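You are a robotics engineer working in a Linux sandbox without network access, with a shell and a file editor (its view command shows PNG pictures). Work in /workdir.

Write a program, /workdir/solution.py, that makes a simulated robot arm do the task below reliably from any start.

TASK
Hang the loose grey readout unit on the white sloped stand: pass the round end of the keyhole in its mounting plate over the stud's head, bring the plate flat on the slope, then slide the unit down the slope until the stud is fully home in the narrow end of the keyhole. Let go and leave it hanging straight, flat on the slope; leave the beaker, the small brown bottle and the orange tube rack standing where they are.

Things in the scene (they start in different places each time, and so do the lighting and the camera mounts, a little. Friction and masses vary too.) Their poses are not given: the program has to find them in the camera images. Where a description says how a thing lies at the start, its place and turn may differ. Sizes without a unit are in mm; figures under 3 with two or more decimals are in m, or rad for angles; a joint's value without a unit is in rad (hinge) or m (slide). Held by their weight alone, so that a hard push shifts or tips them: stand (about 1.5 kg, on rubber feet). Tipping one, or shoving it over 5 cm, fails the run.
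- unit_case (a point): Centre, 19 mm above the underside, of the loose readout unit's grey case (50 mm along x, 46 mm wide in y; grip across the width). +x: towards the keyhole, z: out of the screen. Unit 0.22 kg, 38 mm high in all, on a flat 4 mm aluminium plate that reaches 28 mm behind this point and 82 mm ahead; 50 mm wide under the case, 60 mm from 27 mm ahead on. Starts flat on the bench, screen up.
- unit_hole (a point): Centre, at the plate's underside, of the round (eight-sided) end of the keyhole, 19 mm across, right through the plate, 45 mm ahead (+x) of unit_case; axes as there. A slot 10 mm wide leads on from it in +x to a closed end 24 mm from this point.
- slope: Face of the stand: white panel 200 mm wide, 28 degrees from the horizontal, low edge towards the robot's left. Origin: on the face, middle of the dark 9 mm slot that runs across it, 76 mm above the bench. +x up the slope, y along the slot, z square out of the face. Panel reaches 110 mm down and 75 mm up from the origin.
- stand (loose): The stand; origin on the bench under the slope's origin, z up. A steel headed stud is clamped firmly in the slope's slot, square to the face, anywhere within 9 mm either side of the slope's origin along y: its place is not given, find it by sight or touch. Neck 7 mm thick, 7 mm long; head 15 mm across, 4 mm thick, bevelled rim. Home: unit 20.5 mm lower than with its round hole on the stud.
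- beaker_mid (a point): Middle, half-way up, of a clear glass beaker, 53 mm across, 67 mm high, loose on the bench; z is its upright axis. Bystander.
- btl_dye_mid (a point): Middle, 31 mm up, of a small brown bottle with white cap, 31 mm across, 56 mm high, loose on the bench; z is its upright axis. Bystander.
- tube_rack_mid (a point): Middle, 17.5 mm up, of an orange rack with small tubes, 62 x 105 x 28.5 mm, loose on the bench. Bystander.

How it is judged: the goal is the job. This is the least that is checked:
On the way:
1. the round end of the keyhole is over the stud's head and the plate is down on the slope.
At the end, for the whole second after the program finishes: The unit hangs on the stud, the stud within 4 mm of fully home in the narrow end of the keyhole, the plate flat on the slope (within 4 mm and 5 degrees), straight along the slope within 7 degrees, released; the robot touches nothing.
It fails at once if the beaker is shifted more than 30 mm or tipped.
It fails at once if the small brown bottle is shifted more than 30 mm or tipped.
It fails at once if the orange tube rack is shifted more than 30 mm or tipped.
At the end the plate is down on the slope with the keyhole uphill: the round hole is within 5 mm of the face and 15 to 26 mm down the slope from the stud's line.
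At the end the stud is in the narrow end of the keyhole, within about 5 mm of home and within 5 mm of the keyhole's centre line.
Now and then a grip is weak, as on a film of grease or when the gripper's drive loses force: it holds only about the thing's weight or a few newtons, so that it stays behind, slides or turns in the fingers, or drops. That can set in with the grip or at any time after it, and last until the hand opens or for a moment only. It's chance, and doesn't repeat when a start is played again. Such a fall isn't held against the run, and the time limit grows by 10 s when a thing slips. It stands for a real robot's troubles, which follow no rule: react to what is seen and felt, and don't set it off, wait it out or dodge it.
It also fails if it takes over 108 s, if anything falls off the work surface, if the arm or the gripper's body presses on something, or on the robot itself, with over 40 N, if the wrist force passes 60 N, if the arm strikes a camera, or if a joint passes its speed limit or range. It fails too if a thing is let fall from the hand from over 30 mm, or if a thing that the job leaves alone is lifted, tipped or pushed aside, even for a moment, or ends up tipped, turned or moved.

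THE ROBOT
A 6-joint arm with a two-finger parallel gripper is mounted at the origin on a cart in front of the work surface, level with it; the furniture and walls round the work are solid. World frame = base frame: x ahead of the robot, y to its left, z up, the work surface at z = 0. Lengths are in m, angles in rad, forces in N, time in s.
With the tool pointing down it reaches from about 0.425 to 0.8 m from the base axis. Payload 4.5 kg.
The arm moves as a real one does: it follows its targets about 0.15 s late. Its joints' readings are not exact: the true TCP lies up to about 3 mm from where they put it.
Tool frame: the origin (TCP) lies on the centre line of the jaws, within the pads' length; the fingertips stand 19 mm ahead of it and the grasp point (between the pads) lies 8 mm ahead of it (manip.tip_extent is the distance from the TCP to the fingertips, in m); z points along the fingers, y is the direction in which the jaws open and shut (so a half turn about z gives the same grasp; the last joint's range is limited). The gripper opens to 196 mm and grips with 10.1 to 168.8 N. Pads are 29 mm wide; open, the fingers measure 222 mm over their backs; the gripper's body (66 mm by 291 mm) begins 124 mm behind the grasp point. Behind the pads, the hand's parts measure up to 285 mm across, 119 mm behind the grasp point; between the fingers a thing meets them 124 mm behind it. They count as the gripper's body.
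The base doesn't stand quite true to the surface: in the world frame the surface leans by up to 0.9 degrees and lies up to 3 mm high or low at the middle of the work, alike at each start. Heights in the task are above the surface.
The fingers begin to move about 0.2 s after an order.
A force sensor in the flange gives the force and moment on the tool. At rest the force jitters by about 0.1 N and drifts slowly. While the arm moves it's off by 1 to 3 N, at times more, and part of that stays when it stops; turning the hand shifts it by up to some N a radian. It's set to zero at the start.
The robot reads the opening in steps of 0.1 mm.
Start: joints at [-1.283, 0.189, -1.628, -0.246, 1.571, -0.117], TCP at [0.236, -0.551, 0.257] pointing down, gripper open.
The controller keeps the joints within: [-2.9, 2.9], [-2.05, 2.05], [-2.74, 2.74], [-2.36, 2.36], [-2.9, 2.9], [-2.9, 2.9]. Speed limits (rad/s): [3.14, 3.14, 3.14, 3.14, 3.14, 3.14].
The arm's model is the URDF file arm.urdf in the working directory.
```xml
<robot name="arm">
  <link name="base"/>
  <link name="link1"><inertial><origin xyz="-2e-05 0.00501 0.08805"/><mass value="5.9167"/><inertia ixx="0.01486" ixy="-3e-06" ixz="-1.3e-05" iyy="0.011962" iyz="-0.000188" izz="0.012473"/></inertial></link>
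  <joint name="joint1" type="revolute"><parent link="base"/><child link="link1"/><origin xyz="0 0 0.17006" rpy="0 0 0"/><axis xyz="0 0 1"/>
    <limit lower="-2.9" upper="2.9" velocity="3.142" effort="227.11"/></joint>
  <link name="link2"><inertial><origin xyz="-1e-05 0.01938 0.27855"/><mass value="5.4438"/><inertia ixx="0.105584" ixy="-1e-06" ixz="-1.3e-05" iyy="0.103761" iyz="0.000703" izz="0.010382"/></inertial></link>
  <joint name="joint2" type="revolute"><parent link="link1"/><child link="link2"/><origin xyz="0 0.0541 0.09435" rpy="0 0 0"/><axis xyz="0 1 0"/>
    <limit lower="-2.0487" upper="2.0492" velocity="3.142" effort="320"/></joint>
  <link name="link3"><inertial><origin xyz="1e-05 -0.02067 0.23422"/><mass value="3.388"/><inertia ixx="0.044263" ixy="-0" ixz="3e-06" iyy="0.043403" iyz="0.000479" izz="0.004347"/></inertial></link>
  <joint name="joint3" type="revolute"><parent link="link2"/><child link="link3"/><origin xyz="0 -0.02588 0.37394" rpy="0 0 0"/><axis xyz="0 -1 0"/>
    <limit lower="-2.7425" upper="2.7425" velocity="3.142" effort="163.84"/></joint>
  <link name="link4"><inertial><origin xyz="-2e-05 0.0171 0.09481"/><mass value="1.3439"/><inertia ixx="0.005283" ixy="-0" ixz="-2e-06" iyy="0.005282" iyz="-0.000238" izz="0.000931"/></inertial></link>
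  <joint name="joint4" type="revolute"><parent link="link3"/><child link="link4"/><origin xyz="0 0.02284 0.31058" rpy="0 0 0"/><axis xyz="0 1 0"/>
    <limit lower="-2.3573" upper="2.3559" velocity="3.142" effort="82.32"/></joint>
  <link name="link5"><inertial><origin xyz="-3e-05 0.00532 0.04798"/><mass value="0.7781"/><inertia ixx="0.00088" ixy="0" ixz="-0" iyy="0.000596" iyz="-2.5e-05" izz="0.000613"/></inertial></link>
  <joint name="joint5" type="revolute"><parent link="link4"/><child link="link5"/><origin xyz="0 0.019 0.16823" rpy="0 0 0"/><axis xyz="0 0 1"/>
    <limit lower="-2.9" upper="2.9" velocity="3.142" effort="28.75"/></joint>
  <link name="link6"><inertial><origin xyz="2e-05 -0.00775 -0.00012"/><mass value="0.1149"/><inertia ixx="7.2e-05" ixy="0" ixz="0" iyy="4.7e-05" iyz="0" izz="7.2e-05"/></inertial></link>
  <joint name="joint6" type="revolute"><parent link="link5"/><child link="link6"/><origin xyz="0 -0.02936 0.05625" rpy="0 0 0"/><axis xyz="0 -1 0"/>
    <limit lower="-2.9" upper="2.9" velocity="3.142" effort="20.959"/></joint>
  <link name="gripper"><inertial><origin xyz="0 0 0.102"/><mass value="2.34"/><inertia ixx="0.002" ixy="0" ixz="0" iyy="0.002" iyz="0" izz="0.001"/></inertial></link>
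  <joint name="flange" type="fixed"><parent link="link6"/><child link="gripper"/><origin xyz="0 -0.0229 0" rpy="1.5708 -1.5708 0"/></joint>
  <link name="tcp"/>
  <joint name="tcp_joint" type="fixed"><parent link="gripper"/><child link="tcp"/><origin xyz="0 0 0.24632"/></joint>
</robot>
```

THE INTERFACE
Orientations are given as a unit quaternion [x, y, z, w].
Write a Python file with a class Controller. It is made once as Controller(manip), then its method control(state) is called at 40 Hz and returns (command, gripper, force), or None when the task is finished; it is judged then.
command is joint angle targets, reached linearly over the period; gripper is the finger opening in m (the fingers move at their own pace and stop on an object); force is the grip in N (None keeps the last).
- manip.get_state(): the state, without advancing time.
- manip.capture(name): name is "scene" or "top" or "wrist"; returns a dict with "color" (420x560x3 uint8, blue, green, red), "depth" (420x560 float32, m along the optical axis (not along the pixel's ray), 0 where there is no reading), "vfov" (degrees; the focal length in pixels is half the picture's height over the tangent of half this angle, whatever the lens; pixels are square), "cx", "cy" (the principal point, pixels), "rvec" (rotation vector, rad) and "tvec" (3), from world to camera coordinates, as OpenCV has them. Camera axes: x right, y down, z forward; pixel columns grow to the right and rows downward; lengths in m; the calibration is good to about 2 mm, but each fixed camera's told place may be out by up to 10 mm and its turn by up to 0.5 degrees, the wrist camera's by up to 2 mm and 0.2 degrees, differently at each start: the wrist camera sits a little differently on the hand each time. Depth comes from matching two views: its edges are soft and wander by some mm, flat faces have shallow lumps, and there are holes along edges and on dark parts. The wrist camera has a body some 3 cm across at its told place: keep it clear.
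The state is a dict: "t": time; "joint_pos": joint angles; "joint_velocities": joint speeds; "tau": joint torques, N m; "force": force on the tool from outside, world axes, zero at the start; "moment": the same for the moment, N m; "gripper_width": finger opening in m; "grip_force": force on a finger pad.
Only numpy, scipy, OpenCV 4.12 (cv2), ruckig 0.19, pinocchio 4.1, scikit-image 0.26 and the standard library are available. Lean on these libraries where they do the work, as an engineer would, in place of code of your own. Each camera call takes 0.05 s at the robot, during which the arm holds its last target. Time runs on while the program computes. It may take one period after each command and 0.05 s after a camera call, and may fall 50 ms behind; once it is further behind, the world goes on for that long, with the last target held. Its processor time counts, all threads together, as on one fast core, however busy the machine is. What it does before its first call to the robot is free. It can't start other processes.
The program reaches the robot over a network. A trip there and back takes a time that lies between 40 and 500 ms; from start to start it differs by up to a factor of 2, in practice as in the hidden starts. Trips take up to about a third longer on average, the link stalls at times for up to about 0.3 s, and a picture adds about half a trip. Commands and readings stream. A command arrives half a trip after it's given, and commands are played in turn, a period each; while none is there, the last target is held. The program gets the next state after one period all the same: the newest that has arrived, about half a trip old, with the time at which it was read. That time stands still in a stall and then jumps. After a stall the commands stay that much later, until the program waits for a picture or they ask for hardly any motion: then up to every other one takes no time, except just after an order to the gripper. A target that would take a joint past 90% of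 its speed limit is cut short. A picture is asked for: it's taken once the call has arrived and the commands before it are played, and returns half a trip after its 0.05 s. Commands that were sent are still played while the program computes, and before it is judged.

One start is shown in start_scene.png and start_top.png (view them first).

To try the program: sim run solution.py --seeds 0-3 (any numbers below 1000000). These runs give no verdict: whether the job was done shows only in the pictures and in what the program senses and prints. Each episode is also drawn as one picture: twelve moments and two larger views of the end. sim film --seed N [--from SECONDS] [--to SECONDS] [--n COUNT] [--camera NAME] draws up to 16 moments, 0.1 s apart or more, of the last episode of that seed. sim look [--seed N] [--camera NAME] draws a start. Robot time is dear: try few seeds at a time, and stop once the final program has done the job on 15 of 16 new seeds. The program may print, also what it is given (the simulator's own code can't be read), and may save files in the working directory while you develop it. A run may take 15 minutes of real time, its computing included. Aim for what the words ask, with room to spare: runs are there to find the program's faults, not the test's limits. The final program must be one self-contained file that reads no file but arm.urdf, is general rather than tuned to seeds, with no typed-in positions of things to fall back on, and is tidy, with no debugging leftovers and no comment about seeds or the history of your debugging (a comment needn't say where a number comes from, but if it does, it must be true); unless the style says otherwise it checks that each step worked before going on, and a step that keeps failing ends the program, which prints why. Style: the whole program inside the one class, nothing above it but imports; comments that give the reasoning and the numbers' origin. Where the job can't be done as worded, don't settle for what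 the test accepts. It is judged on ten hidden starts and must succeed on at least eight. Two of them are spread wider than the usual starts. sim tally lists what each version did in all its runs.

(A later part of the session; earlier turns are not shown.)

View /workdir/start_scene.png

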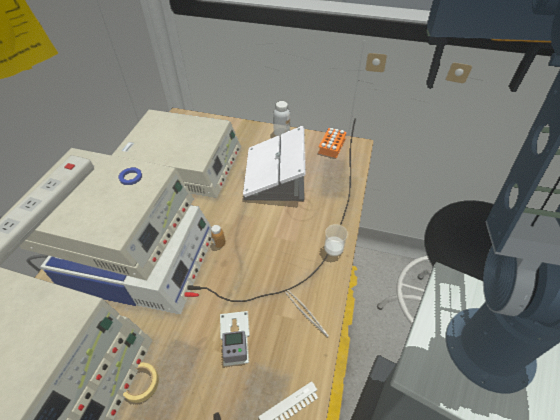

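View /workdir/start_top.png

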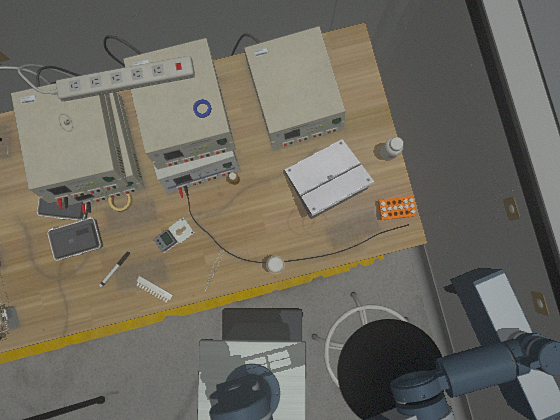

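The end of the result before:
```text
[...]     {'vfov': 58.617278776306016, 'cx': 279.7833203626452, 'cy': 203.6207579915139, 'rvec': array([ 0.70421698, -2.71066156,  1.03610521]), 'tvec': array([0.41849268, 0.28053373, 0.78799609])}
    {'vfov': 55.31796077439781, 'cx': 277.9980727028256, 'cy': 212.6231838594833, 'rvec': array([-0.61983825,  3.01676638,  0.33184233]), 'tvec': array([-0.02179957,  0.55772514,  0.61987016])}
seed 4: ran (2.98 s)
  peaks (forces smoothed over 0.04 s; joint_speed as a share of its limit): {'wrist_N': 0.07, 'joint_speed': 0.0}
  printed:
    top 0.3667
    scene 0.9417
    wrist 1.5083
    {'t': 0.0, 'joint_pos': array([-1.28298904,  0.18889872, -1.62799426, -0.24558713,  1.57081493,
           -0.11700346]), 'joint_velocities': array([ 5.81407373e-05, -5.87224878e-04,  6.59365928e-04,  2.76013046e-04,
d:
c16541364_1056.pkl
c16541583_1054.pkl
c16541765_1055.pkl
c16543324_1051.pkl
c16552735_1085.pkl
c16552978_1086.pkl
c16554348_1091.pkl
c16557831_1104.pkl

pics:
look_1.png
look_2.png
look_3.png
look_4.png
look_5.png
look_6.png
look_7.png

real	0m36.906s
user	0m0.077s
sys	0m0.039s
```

```bash
cd /workdir; cat > u.py <<'E'
import pickle,glob,numpy as np,cv2,pinocchio as pin
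np.set_printoptions(precision=4,suppress=True,linewidth=160)
model=pin.buildModelFromUrdf('arm.urdf');data=model.createData();fid=model.getFrameId('tcp')
def fk(q):
    pin.framesForwardKinematics(model,data,np.array(q));return data.oMf[fid].homogeneous.copy()
def cam(c):
    R=cv2.Rodrigues(np.array(c['rvec']))[0];T=np.eye(4);T[:3,:3]=R.T;T[:3,3]=-R.T@c['tvec'];return T,210/np.tan(np.radians(c['vfov'])/2)
def cloud(c):
    T,f=cam(c);v,u=np.mgrid[:420,:560];d=c['depth']
    P=np.dstack([(u-c['cx'])/f*d,(v-c['cy'])/f*d,d])@T[:3,:3].T+T[:3,3];P[d==0]=np.nan;return P
def hm(P,lo=-.01,hi=.13):
    z=P[...,2];im=cv2.applyColorMap(np.clip(np.nan_to_num((z-lo)/(hi-lo))*255,0,255).astype('u1'),cv2.COLORMAP_TURBO);im[np.isnan(z)]=0;return im
E
python3 -c "
from u import *
fs=sorted(glob.glob('d/c*'));D=[pickle.load(open(f,'rb')) for f in fs]
d=D[0];T=fk(d['st']['joint_pos']);print(T);print(np.linalg.inv(T)@cam(d['wrist'])[0]);print(cam(d['top']),cam(d['scene']))
r=[]
for d in D[:2]:
  r.append(np.hstack([hm(cloud(d['top'])),hm(cloud(d['scene'])),hm(cloud(d['wrist']),0,.4)]))
  r.append(np.hstack([d[n]['color'] for n in ('top','scene','wrist')]))
cv2.imwrite('m.png',np.vstack(r))
r=[]
for d in D[:4]:
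  r.append(np.hstack([cv2.resize(a[110:310,100:440],None,fx=2.5,fy=2.5,interpolation=cv2.INTER_CUBIC) for a in (d['top']['color'],hm(cloud(d['top'])))]))
cv2.imwrite('m2.png',np.vstack(r))
"
```

View /workdir/m.png

View /workdir/m2.png

```text
[[ 0.3938 -0.9192 -0.0001  0.2363]
 [-0.9192 -0.3938  0.0005 -0.5514]
 [-0.0005 -0.0001 -1.      0.2573]
 [ 0.      0.      0.      1.    ]]
[[ 0.0005 -0.9762 -0.2169  0.0792]
 [ 1.      0.0004  0.0002  0.0215]
 [-0.0001 -0.2169  0.9762 -0.2265]
 [ 0.      0.      0.      1.    ]]
(array([[-0.0124, -0.9988,  0.0476,  0.4399],
       [-0.9999,  0.0123, -0.0011, -0.0674],
       [ 0.0006, -0.0476, -0.9989,  1.4089],
       [ 0.    ,  0.    ,  0.    ,  1.    ]]), np.float64(464.267051318379)) (array([[-0.8774, -0.3718,  0.3032,  0.2326],
       [-0.4793,  0.6501, -0.5896,  0.4828],
       [ 0.0221, -0.6626, -0.7486,  0.7665],
       [ 0.    ,  0.    ,  0.    ,  1.    ]]), np.float64(374.08341863963904))
```

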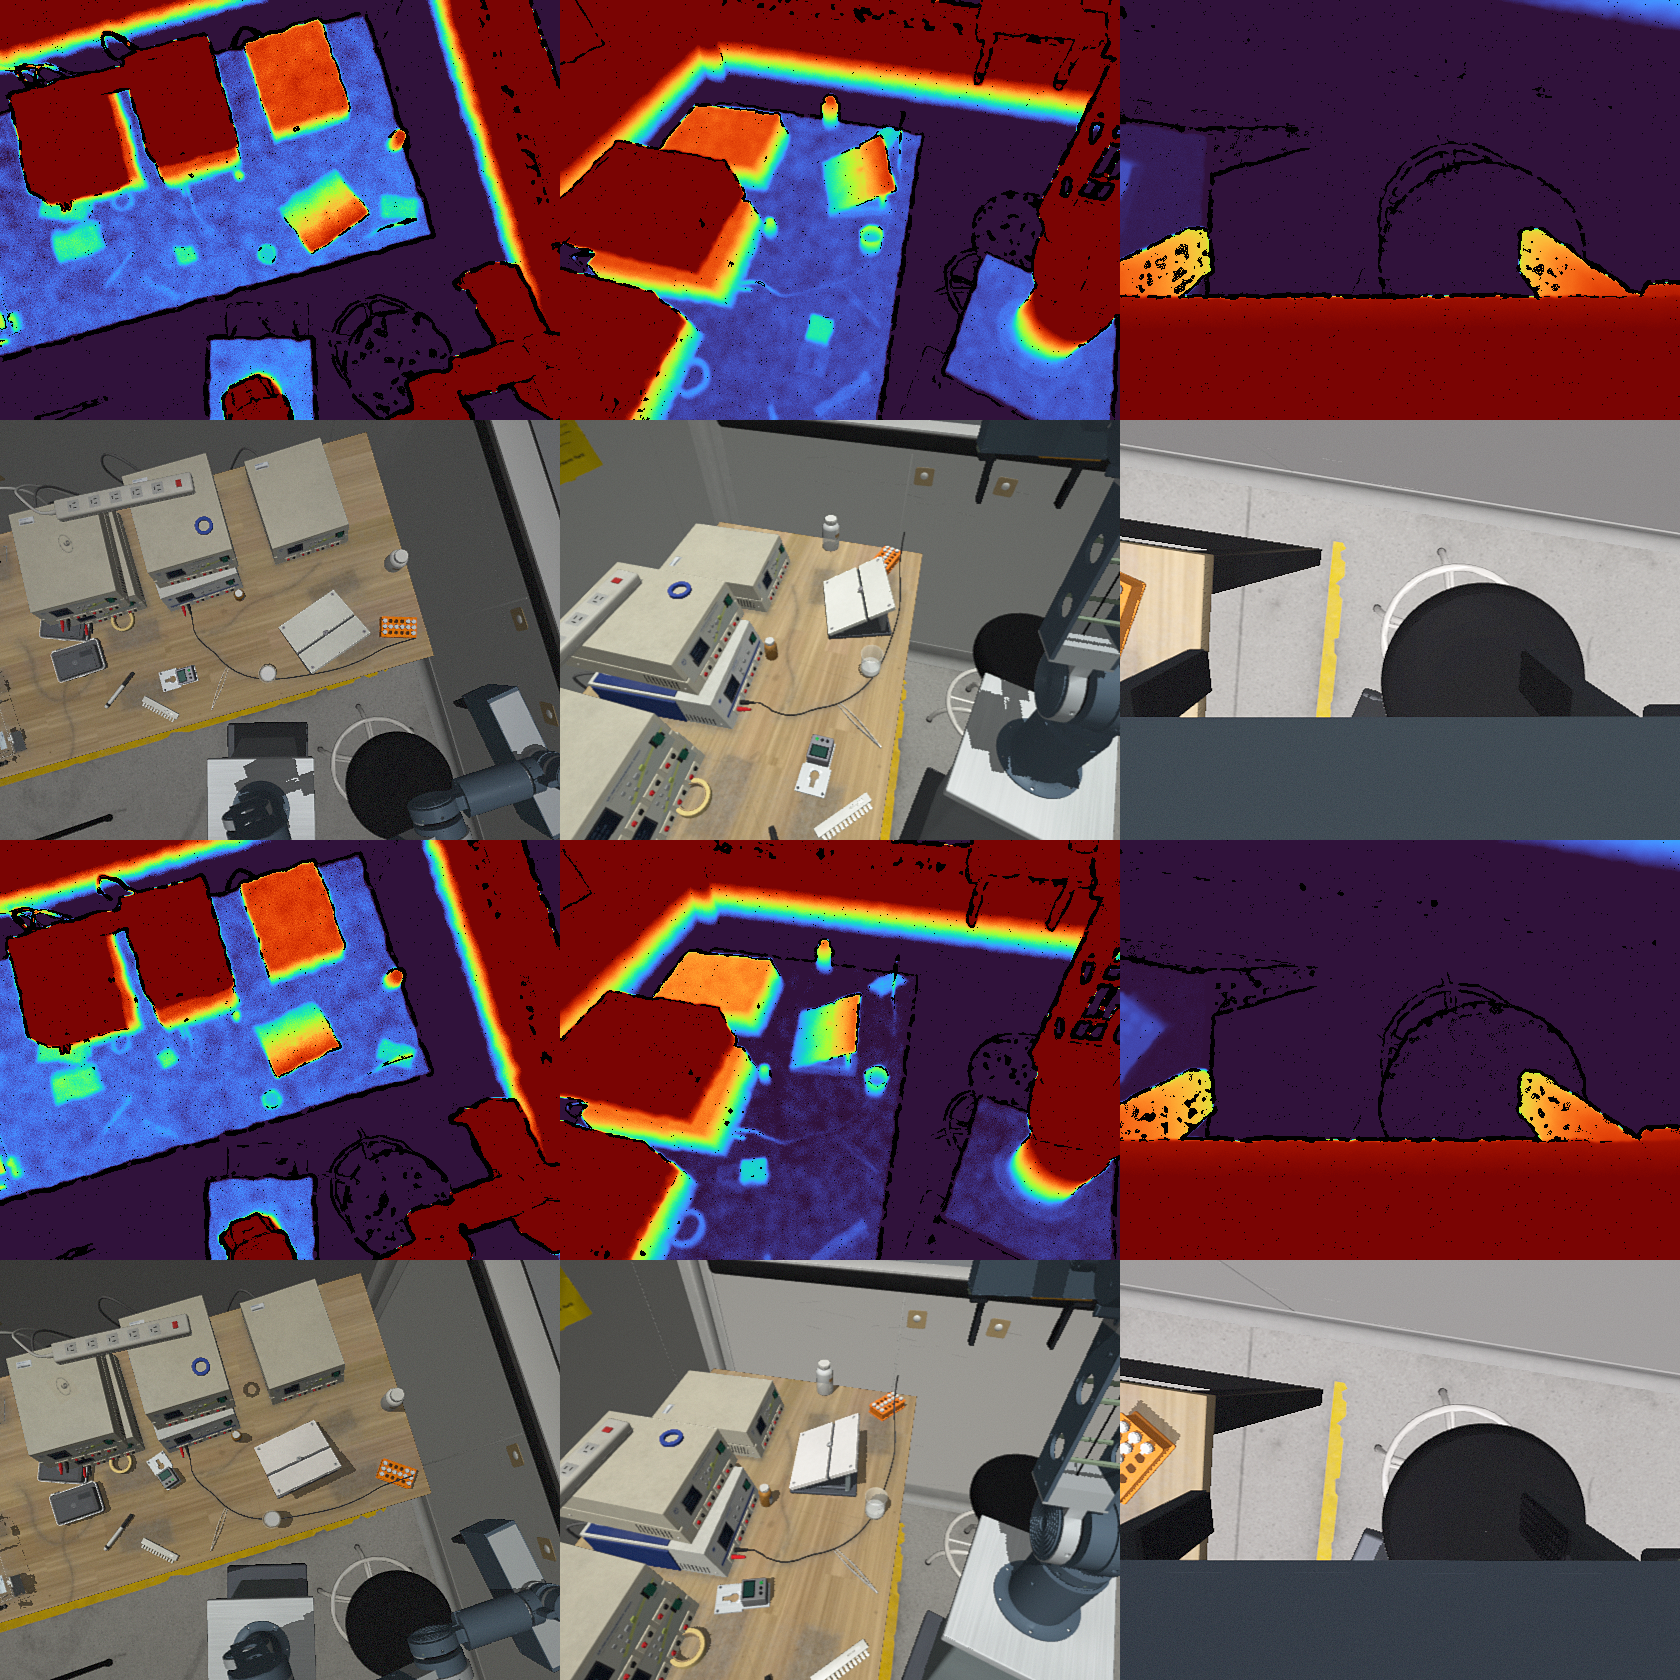

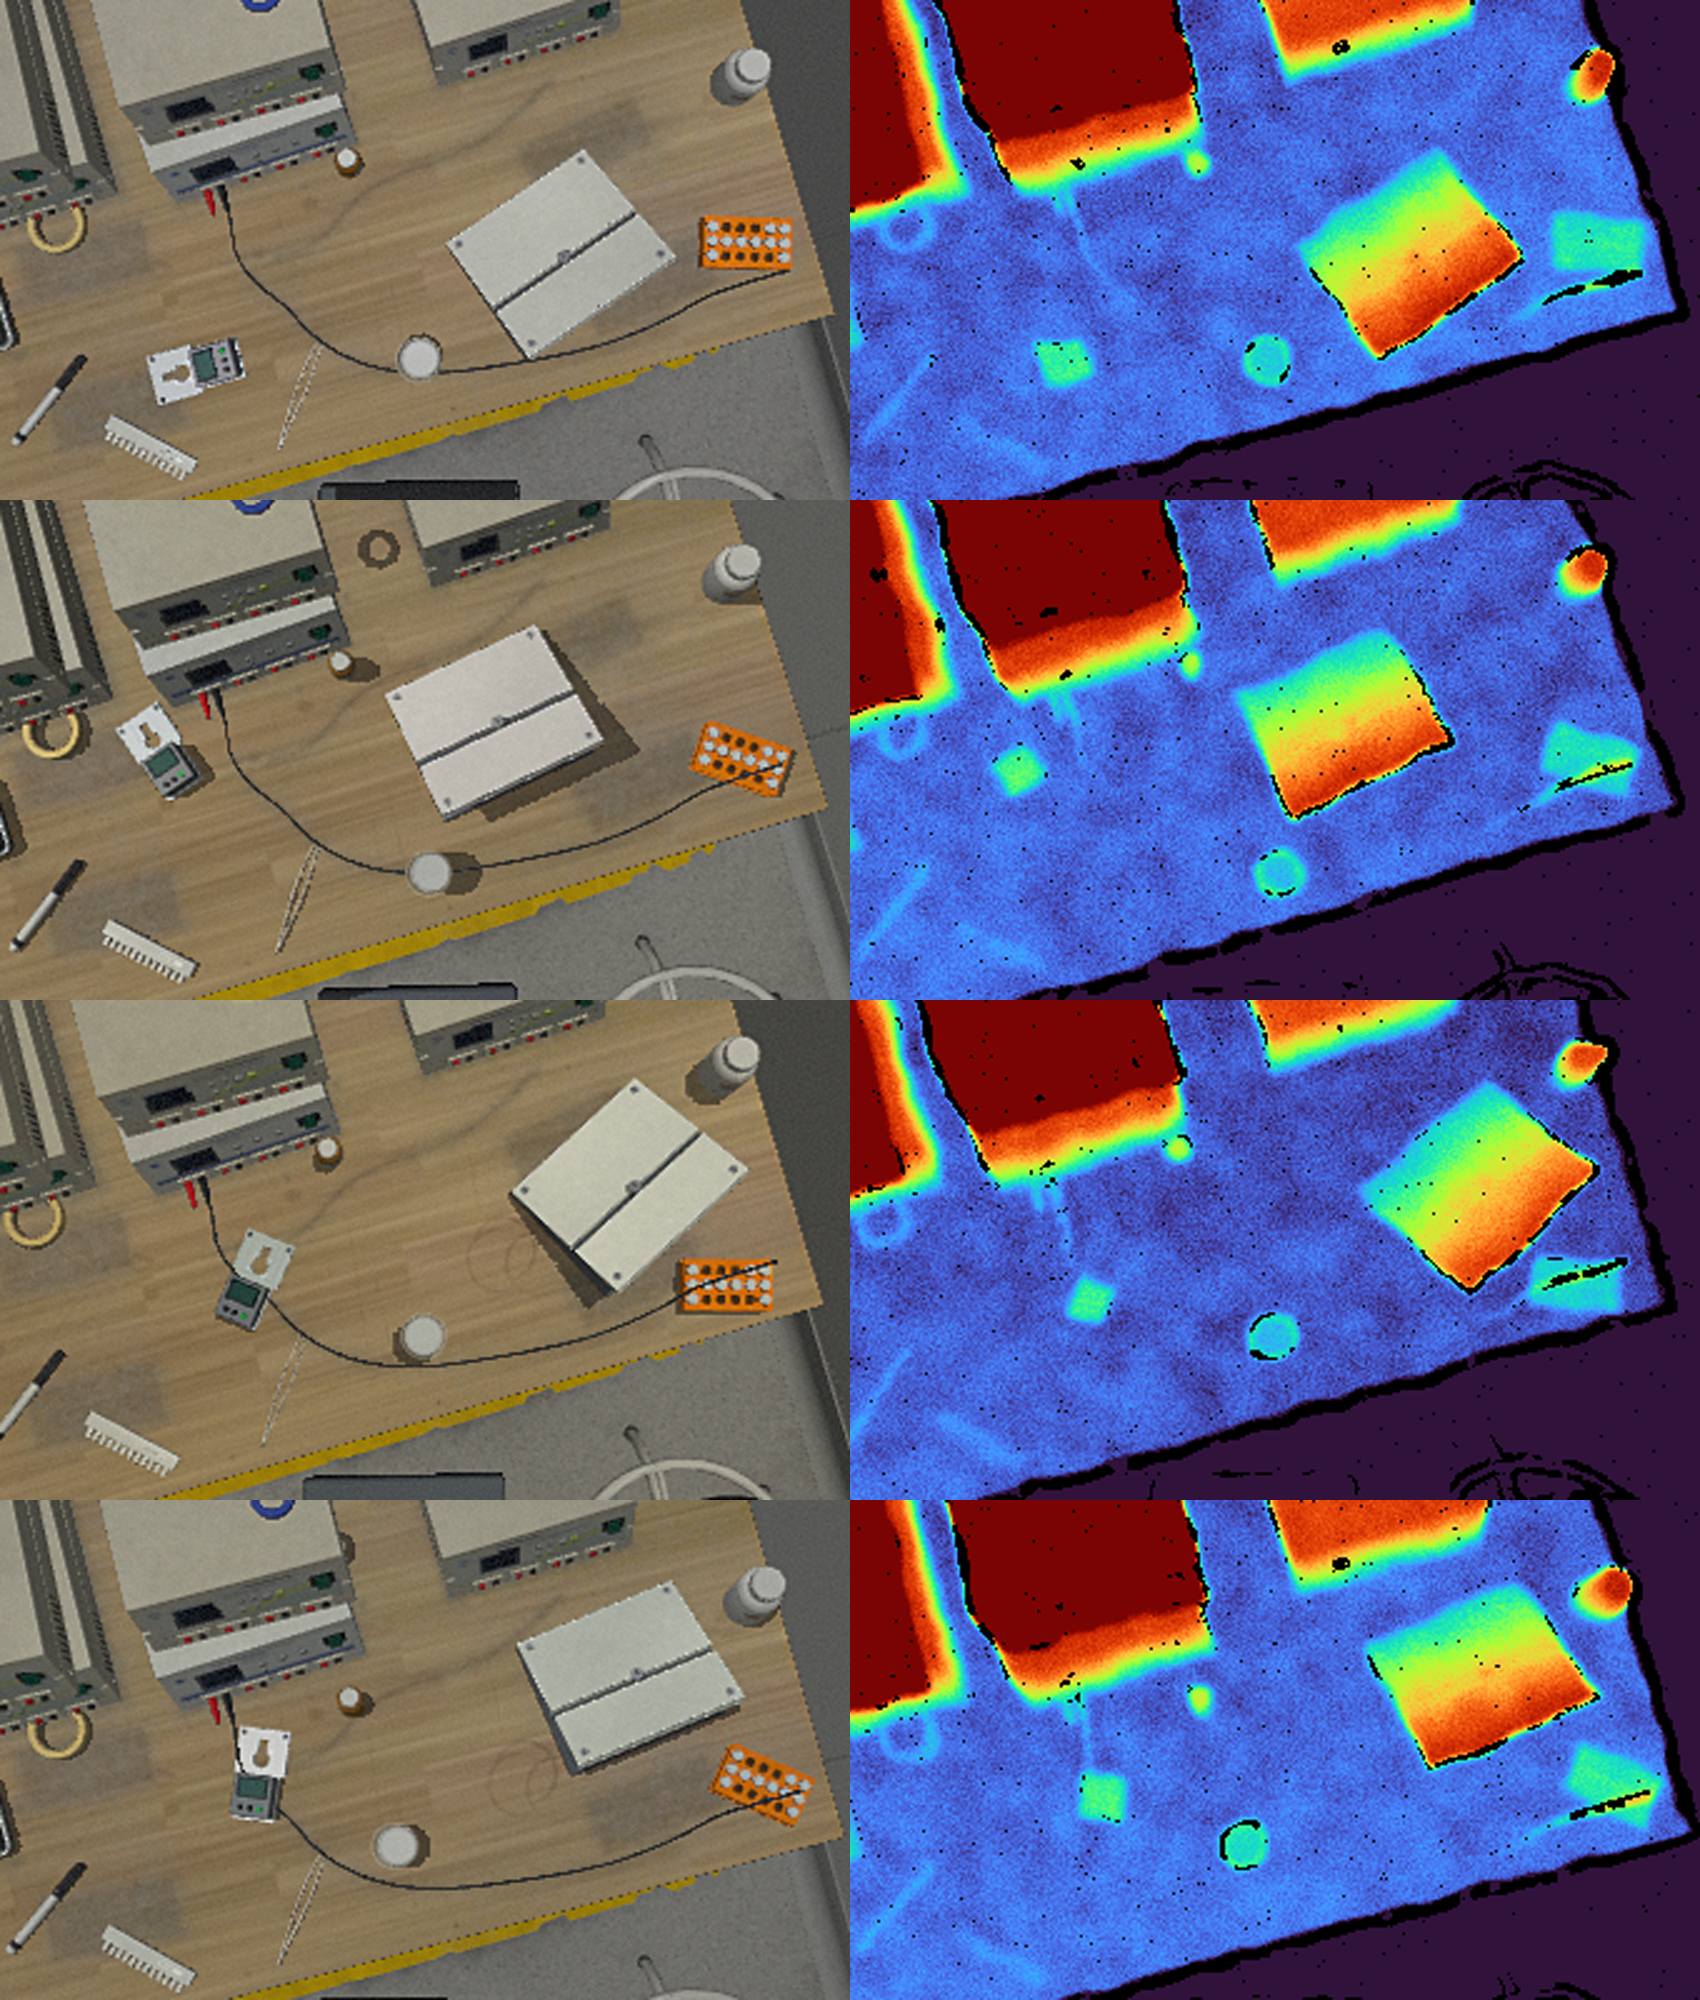

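```bash
cd /workdir; for s in $(seq 10 39); do sim look --seed $s --camera top >/dev/null; done; python3 -c "
from u import *
im=[cv2.imread(f'pics/look_{i}.png')[100:320,90:440] for i in range(8,38)]
cv2.imwrite('m.png',np.vstack([np.hstack(im[i:i+5]) for i in range(0,30,5)]))
d=pickle.load(open(sorted(glob.glob('d/c*'))[0],'rb'))
P=np.vstack([cloud(d[n]).reshape(-1,3) for n in ('top',)]);P=P[np.isfinite(P[:,0])]
H=np.zeros((40,50))
i=((1.2-P[:,0])/.025).astype(int);j=((.6-P[:,1])/.025).astype(int);ok=(P[:,0]<1.2)&(P[:,1]<.6)&(i<40)&(j<50)
np.maximum.at(H,(i[ok],j[ok]),P[ok,2])
print('     '+''.join('%3d'%round((.6-.025*j)*100) if j%2==0 else '   ' for j in range(50)))
for i in range(40): print('%.2f '%(1.2-.025*i)+''.join('%3d'%(h*100) if h>.02 else '  .' for h in H[i]))
"
```

View /workdir/m.png

```text
      60    55    50    45    40    35    30    25    20    15    10     5     0    -5   -10   -15   -20   -25   -30   -35   -40   -45   -50   -55   -60   
1.20   .  .  .  .  .  .  .  .  .  .  .  .  .  .  .  .  .  .  .  .  .  .  .  2  .  .  .  .  .  .  .  .  .  .  .  .  .  .  .  .  .  .  .  .  .  .  .  .  .  .
1.18   .  .  .  .  .  .  .  .  .  .  .  .  .  .  .  .  .  .  .  .  7  5  4  2  .  .  .  .  .  .  .  .  .  .  .  .  .  .  .  .  .  .  .  .  .  5  .  .  .  .
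1.15   .  .  .  .  .  .  .  .  .  .  .  .  .  .  . 11 11 11  9  8  7  .  .  .  .  .  .  .  .  .  .  .  .  .  .  .  .  .  .  .  .  .  .  .  .  6 10  .  .  .
1.12   .  .  .  .  .  .  .  .  .  .  . 17 16 15 14 13 12  .  .  .  .  .  .  .  .  .  .  .  .  .  .  .  .  .  .  .  .  .  .  .  .  .  .  .  .  . 15  .  .  .
1.10   .  .  .  .  .  .  . 22 22 21 19 18 17 11  .  .  .  .  .  .  .  .  .  .  .  .  .  .  6  5  7  8  6  .  .  .  .  .  .  .  .  .  .  .  .  . 19  .  .  .
1.07   .  .  .  . 26 26 25 22 22 21  .  .  .  .  2  .  .  .  .  .  .  .  .  .  3  .  .  8 10 10 11 10  9  .  .  .  .  .  .  .  .  .  .  .  .  . 24  5  .  .
1.05  31 31 29 29 27 27 20 10  4  .  .  .  .  .  7  .  .  .  6  .  .  .  .  .  9 10 10 11 11 11 11 11  9  2  .  .  .  .  .  .  .  .  .  .  .  . 28 27  .  .
1.02  31 32  .  .  .  .  .  . 14 12  .  .  .  .  . 10  .  . 16 14  .  .  3 11 11 11 11 11 11 11 11 11 11  3  .  .  .  .  .  .  .  .  .  .  .  . 29 31 31 31
1.00   .  .  .  .  .  .  .  .  .  .  . 13  .  . 16 18 18 20 20 20  .  .  . 11 11 11 11 11 11 11 11 11 11  7  3  .  .  .  .  .  .  .  .  .  .  .  . 31 31 31
0.97   5  .  .  .  .  .  .  4  6  .  . 18 19 20 21 21 21 21 21 21  .  .  . 11 11 11 11 11 11 11 11 11 11 10  3  .  .  .  .  .  .  .  .  .  .  .  . 30 31 31
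0.95   .  .  .  .  .  .  .  . 13 15 20 21 21 22 22 22 22 22 21 21  .  .  . 10 11 11 11 11 11 11 11 11 11 11  2  .  .  .  .  .  .  .  .  .  .  .  . 30 31 31
0.92   .  .  .  .  .  .  .  . 15 19 21 23 24 24 24 24 25 25 22 21 20  .  .  3 11 10 11 11 11 11 11 11 11 11  2  .  .  .  .  .  .  .  .  .  .  .  . 30 31 31
0.90   .  .  .  . 19  . 19 22 23 24 24 24 24 24 24 25 25 25 24 22 21  .  .  . 11 11 11 11 11 12 11 11 11 11 10  2  .  .  .  .  .  .  .  .  .  .  .  . 31 31
0.88  18 18 20 22 24 24 24 24 24 24 24 24 24 24 24 25 24 25 22 22 21  .  .  . 11 11 11 11 11 11 11 11 11 11 11  4  .  .  .  .  .  .  .  .  .  .  .  . 30 32
0.85  21 22 22 23 24 24 24 24 24 24 24 24 24 22 21 22 22 22 22 22 21  3  .  . 10 11 11 11 11 11 11 11 11 11 11  5  .  .  .  .  .  .  .  .  .  .  .  . 30 31
0.82  21 22 22 22 24 24 24 24 24  4  . 21 21 21 22 22 22 22 22 22 22 20  .  .  . 11 11 11 11 11 11 11 11 11 11  4  .  .  .  .  .  .  .  .  .  .  .  .  . 31
0.80  21 21 21 21 21 21 21 21 21  9  2 20 21 22 21 21 22 22 22 22 22 21  .  .  . 11 11 11 11 11 11 11  9  8  7  .  .  .  .  .  .  .  .  .  .  .  .  .  . 31
0.77  21 21 21 21 21 22 22 21 21 11  2 16 22 21 22 22 22 21 22 22 22 21  .  .  .  7 11 11 10  9  6  4  2  .  .  .  .  .  .  .  9  7  .  .  .  .  .  .  . 31
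0.75  21 21 21 21 21 21 21 22 21 16  4  . 21 21 21 22 22 22 22 22 21 21 16  .  .  .  7  7  4  .  .  .  .  .  .  .  .  .  .  9 12 10  .  .  .  .  .  .  . 30
0.72  21 21 21 21 21 21 21 22 21 21  3 11 20 22 22 22 22 22 22 22 21 20 16  .  .  .  .  .  .  .  .  .  .  .  .  .  .  .  .  9 12  9  .  .  .  .  .  .  .  .
0.70  21 21 21 21 21 21 21 21 21 21  9  2 19 22 21 22 21 21 19 18 16 15  7  .  .  .  .  .  .  .  .  .  .  .  .  .  .  .  .  .  2  .  .  .  .  .  .  .  .  .
0.67  21 21 21 21 21 21 21 21 21 21 10  3 10 20 20 19 17 14 11 11 11 10  4  .  .  .  .  .  .  .  .  .  .  .  .  .  .  .  .  .  .  .  .  .  .  .  .  .  .  .
0.65  21 21 21 21 21 22 21 21 21 22 14  .  7 11 11 11 10  9  9  5  3  6  7  .  .  .  .  .  .  .  .  2  3  4  3  .  .  .  .  .  .  2  2  .  .  .  .  .  .  .
0.62  21 21 21 21 21 21 21 21 21 21 15  3  .  9  9  9  5  4  .  .  .  5  5  .  .  .  .  .  .  .  3  4  5  6  6  2  .  .  .  .  .  .  .  .  .  .  .  .  .  .
0.60  20 21 21 21 21 20 19 18 17 15  3  .  .  .  2  3  2  .  .  .  .  .  .  .  .  .  .  .  2  3  5  6  6  7  8  7  2  .  .  2  2  .  .  .  .  .  .  .  .  .
0.57  11 19 19 19 16 14  5  2  2  2  .  .  .  .  .  .  2  .  .  .  .  .  .  .  .  .  .  3  4  4  6  6  7  8 10 10  8  .  3  4  3  4  4  3  .  .  .  .  .  .
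0.55   4  7 12 12  3  .  .  2  2  .  .  .  .  .  .  .  2  .  .  .  .  .  .  .  .  .  3  5  5  6  7  8  9  9 10 11 10  6  3  4  4  4  4  3  .  .  .  .  .  .
0.52   4  4  4  4  2  2  .  .  .  .  .  .  .  .  .  .  .  .  .  .  .  .  .  .  .  .  .  5  6  7  8  9  9 10 11 12 12  4  3  4  4  4  5  3  .  .  .  .  .  .
0.50   2  2  4  4  4  3  .  .  .  .  .  .  .  .  .  .  .  .  .  .  .  .  .  .  .  .  .  6  7  8  9 10 11 11 12 11  3  .  3  3  5  5  3  2  .  .  .  .  .  .
0.47   4  4  4  4  4  4  .  .  .  .  .  .  .  .  .  .  .  .  .  .  .  .  .  .  .  .  .  .  7 10 10 11 12 12 11  2  .  2  3  3  2  .  .  2  .  .  .  .  .  .
0.45   4  5  5  5  5  4  .  .  .  .  .  .  .  .  3  3  3  .  .  .  .  .  .  2  4  4  .  .  . 11 11 12 12  8  .  .  .  2  .  .  .  .  .  .  .  .  .  .  .  .
0.42   4  5  4  5  4  4  .  .  2  .  .  .  .  2  4  4  5  .  .  .  .  .  .  .  4  4  4  .  .  9 11 11  3  2  .  .  .  .  .  .  .  .  .  .  .  .  .  .  .  .
0.40   3  4  4  2  .  .  .  .  2  2  .  .  .  .  4  5  4  .  .  .  .  .  .  .  4  4  3  .  .  .  2  2  .  .  .  .  .  .  .  .  .  .  . 50 51 50 37 28 26  .
0.37   .  .  .  .  .  .  .  2  .  .  .  .  .  2  2  3  .  .  .  .  .  .  .  .  2  3  2  .  .  .  .  2  .  .  .  .  .  .  .  .  .  . 51 51 51 51 47  .  .  .
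0.35   .  .  .  .  .  .  .  2  .  .  .  .  .  .  .  .  .  .  .  .  .  .  2  .  .  .  .  .  .  .  .  .  .  .  .  .  .  .  .  .  .  . 51 51 51 51 50 15  8  .
0.32   .  .  .  .  .  .  .  .  .  .  .  2  2  2  .  .  .  .  .  .  .  .  .  .  .  .  .  .  .  .  .  .  .  .  .  .  .  .  .  .  .  .  . 51 51 51 51  .  .  .
0.30   .  .  .  .  .  .  .  .  .  .  .  .  .  2  .  .  .  .  .  .  .  .  .  .  .  .  .  .  .  .  .  .  .  .  .  .  .  .  .  .  .  .  . 51 51 51 51  8  3  .
0.27   .  .  .  .  .  .  .  .  .  .  .  .  .  .  .  .  .  .  .  .  .  .  .  .  .  .  .  .  .  .  .  .  .  .  .  .  .  .  .  .  .  .  . 58 58 62 59 53 46  .
0.25   .  .  .  .  .  .  .  .  .  .  .  .  .  .  .  .  .  .  .  .  .  .  .  .  .  .  .  .  .  .  .  .  .  .  .  .  .  .  . 57 58 59 60 59 63 63  .  .  8  7
0.22   .  .  .  .  .  .  .  .  .  .  .  .  .  .  .  .  .  .  .  .  .  .  .  .  .  .  .  .  .  .  .  .  .  .  .  .  .  .  . 59 60 60 60 60 61 62 58  .  .  .
```

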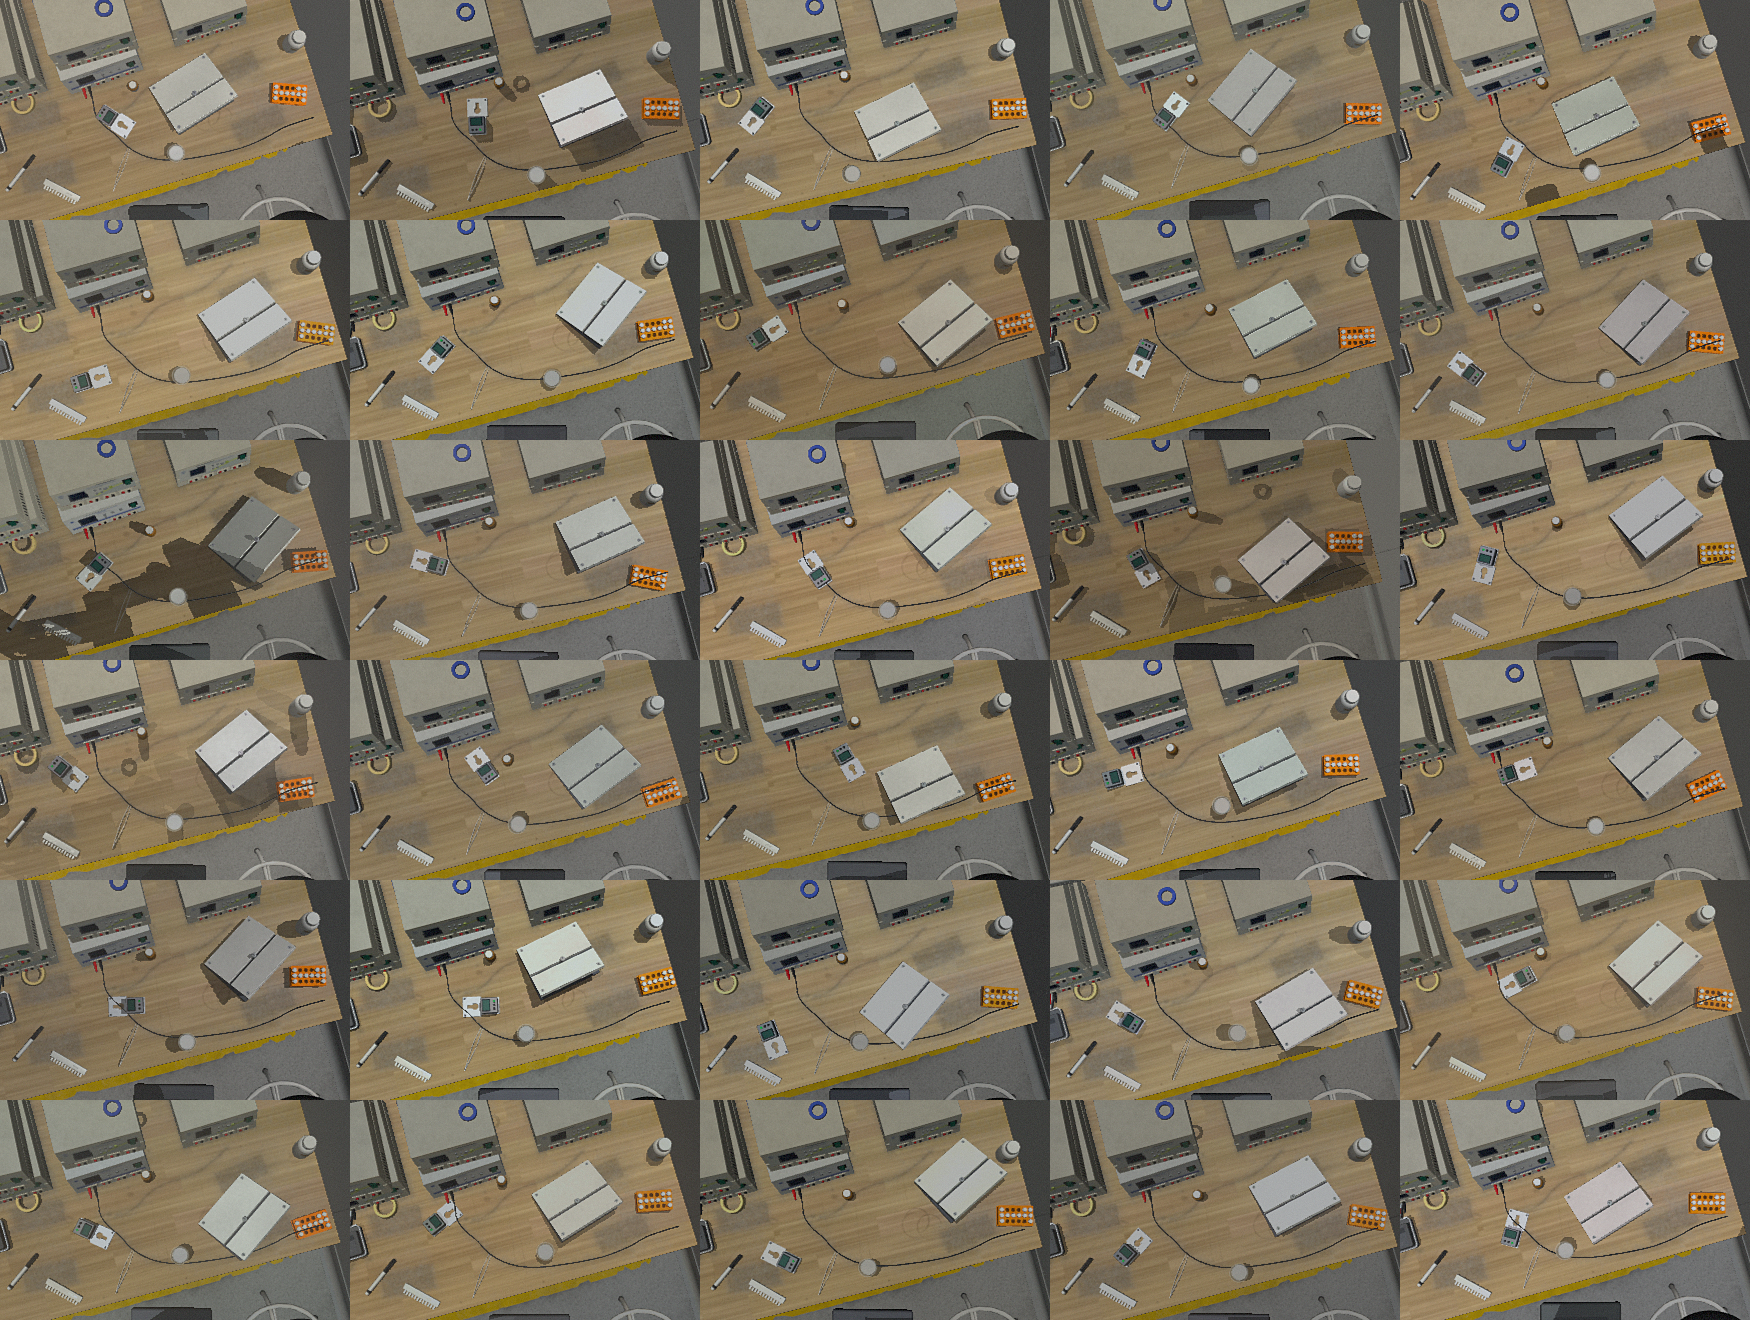

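```bash
cd /workdir; cat > ex.py <<'E'
import pickle,os,time,numpy as np,cv2,pinocchio as pin
from scipy import ndimage as ndi
from scipy.spatial.transform import Rotation as Rot
from u import fk,cam,cloud,model,data,fid
def ik(T,q):
    q=np.array(q);M=pin.SE3(T)
    for i in range(50):
        pin.framesForwardKinematics(model,data,q);e=pin.log6(data.oMf[fid].actInv(M)).vector
        if np.linalg.norm(e)<1e-6:break
        J=pin.computeFrameJacobian(model,data,q,fid);d=np.linalg.solve(J,e);q+=d*min(1,.4/abs(d).max())
    return q
def down(p,yaw,pitch=0):
    T=np.eye(4);T[:3,:3]=Rot.from_euler('ZYX',[yaw,-pitch,np.pi]).as_matrix();T[:3,3]=p;return T
def ik0(T):
    a=np.arctan2(T[1,3],T[0,3])-.12;y=np.arctan2(T[1,0],T[0,0])
    return ik(T,[a,.19,-1.63,-.25,1.571,(a-y+np.pi)%(2*np.pi)-np.pi])
def coarse(c):
    P=cloud(c);r=np.hypot(P[...,0],P[...,1]);m=(abs(P[...,2])<.025)&(r>.35)&(r<.8)&(P[...,0]>.3)
    Q=P[m]
    for t in (.01,.006,.004):
        k=np.linalg.lstsq(np.c_[Q[:,:2],np.ones(len(Q))],Q[:,2],rcond=None)[0];Q=Q[abs(Q[:,2]-Q[:,:2]@k[:2]-k[2])<t]
    h=P[...,2]-P[...,:2]@k[:2]-k[2]
    hs=cv2.medianBlur(np.nan_to_num(h).astype('f4'),5)
    L,n=ndi.label((hs>.024)&(r<.8)&(P[...,0]>.3));U=S=None
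    for i in range(1,n+1):
        m=(L==i)&np.isfinite(h);A=m.sum();p=P[m].mean(0);g=c['color'][m].mean()
        if 150<A<450 and hs[m].max()<.048 and p[1]>0.03:U=p;um=m
        if 2500<A<6000 and hs[m].max()<.135 and p[1]<0:
            S=p;kk=np.linalg.lstsq(np.c_[P[m][:,:2],np.ones(A)],P[m][:,2],rcond=None)[0];sy=np.arctan2(kk[1],kk[0])
    (_,_,a)=cv2.minAreaRect(P[um][:,:2].astype('f4'));best=[]
    for j in range(4):
        y=np.radians(a)+j*np.pi/2;m=np.linalg.norm(P[...,:2]-U[:2]-.06*np.array([np.cos(y),np.sin(y)]),axis=2)<.025
        best.append((c['color'][m][:,0].mean()*(np.mean(hs[m])<.015),y))
    return k,U,max(best)[1],S,sy
class Controller:
    def __init__(s,m):
        s.m=m;s.g=s.run();s.w=.09;s.log=[];s.caps=[]
    def control(s,st):
        s.st=st
        if not s.log:s.q=st['joint_pos'].copy()
        s.log.append((st,s.q.copy()))
        try:next(s.g)
        except StopIteration:
            pickle.dump((s.caps,s.log),open('d/e%d.pkl'%(time.time()*1000%1e8),'wb'));return None
        return s.q,s.w,40
    def mj(s,q,T=None):
        q0=s.q.copy();T=T or max(.8,abs(q-q0).max()*1.3);n=int(T*40)
        for i in range(1,n+1):
            u=i/n;s.q=q0+(q-q0)*(10*u**3-15*u**4+6*u**5);yield
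    def wait(s,T):
        for i in range(int(T*40)):yield
    def cap(s,tag,n='wrist'):
        yield from s.wait(.5);c=s.m.capture(n);c['tag']=tag;c['q']=s.q.copy();c['st']=s.m.get_state();s.caps.append(c)
    def run(s):
        yield from s.cap('top','top')
        k,U,uy,S,sy=coarse(s.caps[0]);print(k,U,uy,S,sy)
        S=S-[0,0,S[:2]@k[:2]+k[2]];a=np.radians(28)
        TS=down(S,sy,a)
        def off(T,x,y,z):
            T=T.copy();T[:3,3]+=T[:3,:3]@[x,y,z];return T
        yield from s.mj(ik0(off(TS,-.03,0,-.17)))
        yield from s.cap('stand_far')
        yield from s.mj(ik0(off(TS,-.03,0,-.07)))
        yield from s.cap('stand')
        yield from s.mj(ik0(down([.5,-.1,.25],-1.2)))
        yield from s.mj(ik0(down([U[0],U[1],.16],uy)))
        yield from s.cap('unit_far')
        yield from s.mj(ik0(down([U[0],U[1],.09],uy)))
        yield from s.cap('unit')
        c=s.caps[-1];P=cloud(c);m=(abs(P[...,2]-.034)<.012)&(np.linalg.norm(P[...,:2]-U[:2],axis=2)<.055)
        (x,y),_,b=cv2.minAreaRect(P[m][:,:2].astype('f4'));uy+=(np.radians(b)-uy+np.pi/4)%(np.pi/2)-np.pi/4;z=np.percentile(P[m][:,2],70);print(x,y,z,uy)
        yield from s.mj(ik0(down([x,y,z-.008],uy)),1.5)
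        yield from s.cap('pre')
        s.w=.0;yield from s.wait(1.2)
        yield from s.cap('grip')
        print(s.st['gripper_width'],s.st['grip_force'],s.st['force'])
        yield from s.mj(ik0(down([x,y,.06],uy)))
        yield from s.cap('lift')
        print(s.st['gripper_width'],s.st['grip_force'],s.st['force'])
        yield from s.mj(ik0(down([x,y,.2],uy)))
        yield from s.mj(ik0(off(TS,-.03,0,-.12)),4)
        yield from s.mj(ik0(off(TS,-.10,0,-.06)))
        yield from s.cap('short')
        yield from s.mj(ik0(off(TS,-.03,0,-.06)))
        yield from s.cap('over')
        yield from s.cap('scene','scene')
if __name__=='__main__':
    import glob
    for f in sorted(glob.glob('d/c*')):
        k,U,uy,S,sy=coarse(pickle.load(open(f,'rb'))['top']);print(k,U,uy,S,sy,ik0(down(S+[0,0,.03],sy,.49)),ik0(down(U,uy)))
E
python3 ex.py
```

```text
[-0.01   -0.007   0.0126] [0.402  0.2069 0.0414] 1.5626031117012678 [ 0.5204 -0.1984  0.078 ] -2.550216779011649 [-0.2946  0.454  -1.6476 -0.2054  1.1977  2.3176] [ 0.3198  0.2679 -2.4657 -1.1628  1.5708 -1.2428]
[-0.0038  0.003   0.0084] [0.5234 0.2663 0.0434] 0.482494914833257 [ 0.567  -0.1164  0.075 ] -2.7464495155630155 [-0.1896  0.5761 -1.3855  0.0277  1.308   2.613 ] [ 0.3511  0.4928 -2.0239 -0.9459  1.5708 -0.1314]
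[-0.0071  0.0043  0.0071] [0.4595 0.1752 0.04  ] 5.92508654699539 [ 0.5819 -0.271   0.0698] -2.442644425486164 [-0.3546  0.6248 -1.4396 -0.2358  1.1494  2.1434] [ 0.2213  0.3397 -2.3427 -1.1115  1.5708  0.5794]
[-0.0104 -0.0009  0.0137] [0.4979 0.1748 0.0431] 6.1806388246674855 [ 0.6351 -0.259   0.0767] -2.7813714190995737 [-0.355   0.8405 -0.9241  0.189   1.257   2.4876] [ 0.2045  0.3906 -2.2243 -1.0442  1.5708  0.307 ]
[-0.0083  0.0007  0.0003] [0.5324 0.2862 0.0311] 4.400203916341786 [ 0.5186 -0.1243  0.067 ] -2.619278863379138 [-0.1937  0.4497 -1.6509 -0.1473  1.2568  2.4869] [ 0.377   0.5517 -1.9722 -0.953   1.5708  2.26  ]
[-0.0107 -0.0014  0.0009] [0.4188 0.2427 0.0297] 6.020533840989666 [ 0.5225 -0.1557  0.0651] -2.655697290434603 [-0.2459  0.4767 -1.6177 -0.1458  1.2509  2.4715] [ 0.38    0.3629 -2.3759 -1.1681  1.5708  0.6427]
[-0.004  -0.0055  0.0058] [0.504  0.3058 0.0373] 5.548723029107102 [ 0.6396 -0.2752  0.075 ] -2.4742041893098445 [-0.3367  0.7722 -1.1335 -0.056   1.1625  2.1956] [ 0.4262  0.5115 -2.0204 -0.961   1.5708  1.1607]
[ 0.0034  0.0007 -0.0046] [0.4914 0.1838 0.0314] 2.3618752125345654 [ 0.6069 -0.1501  0.0668] -2.526703032920655 [-0.1922  0.6501 -1.3319 -0.0578  1.224   2.3971] [ 0.224   0.4205 -2.2433 -1.093   1.5708 -2.1379]
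```

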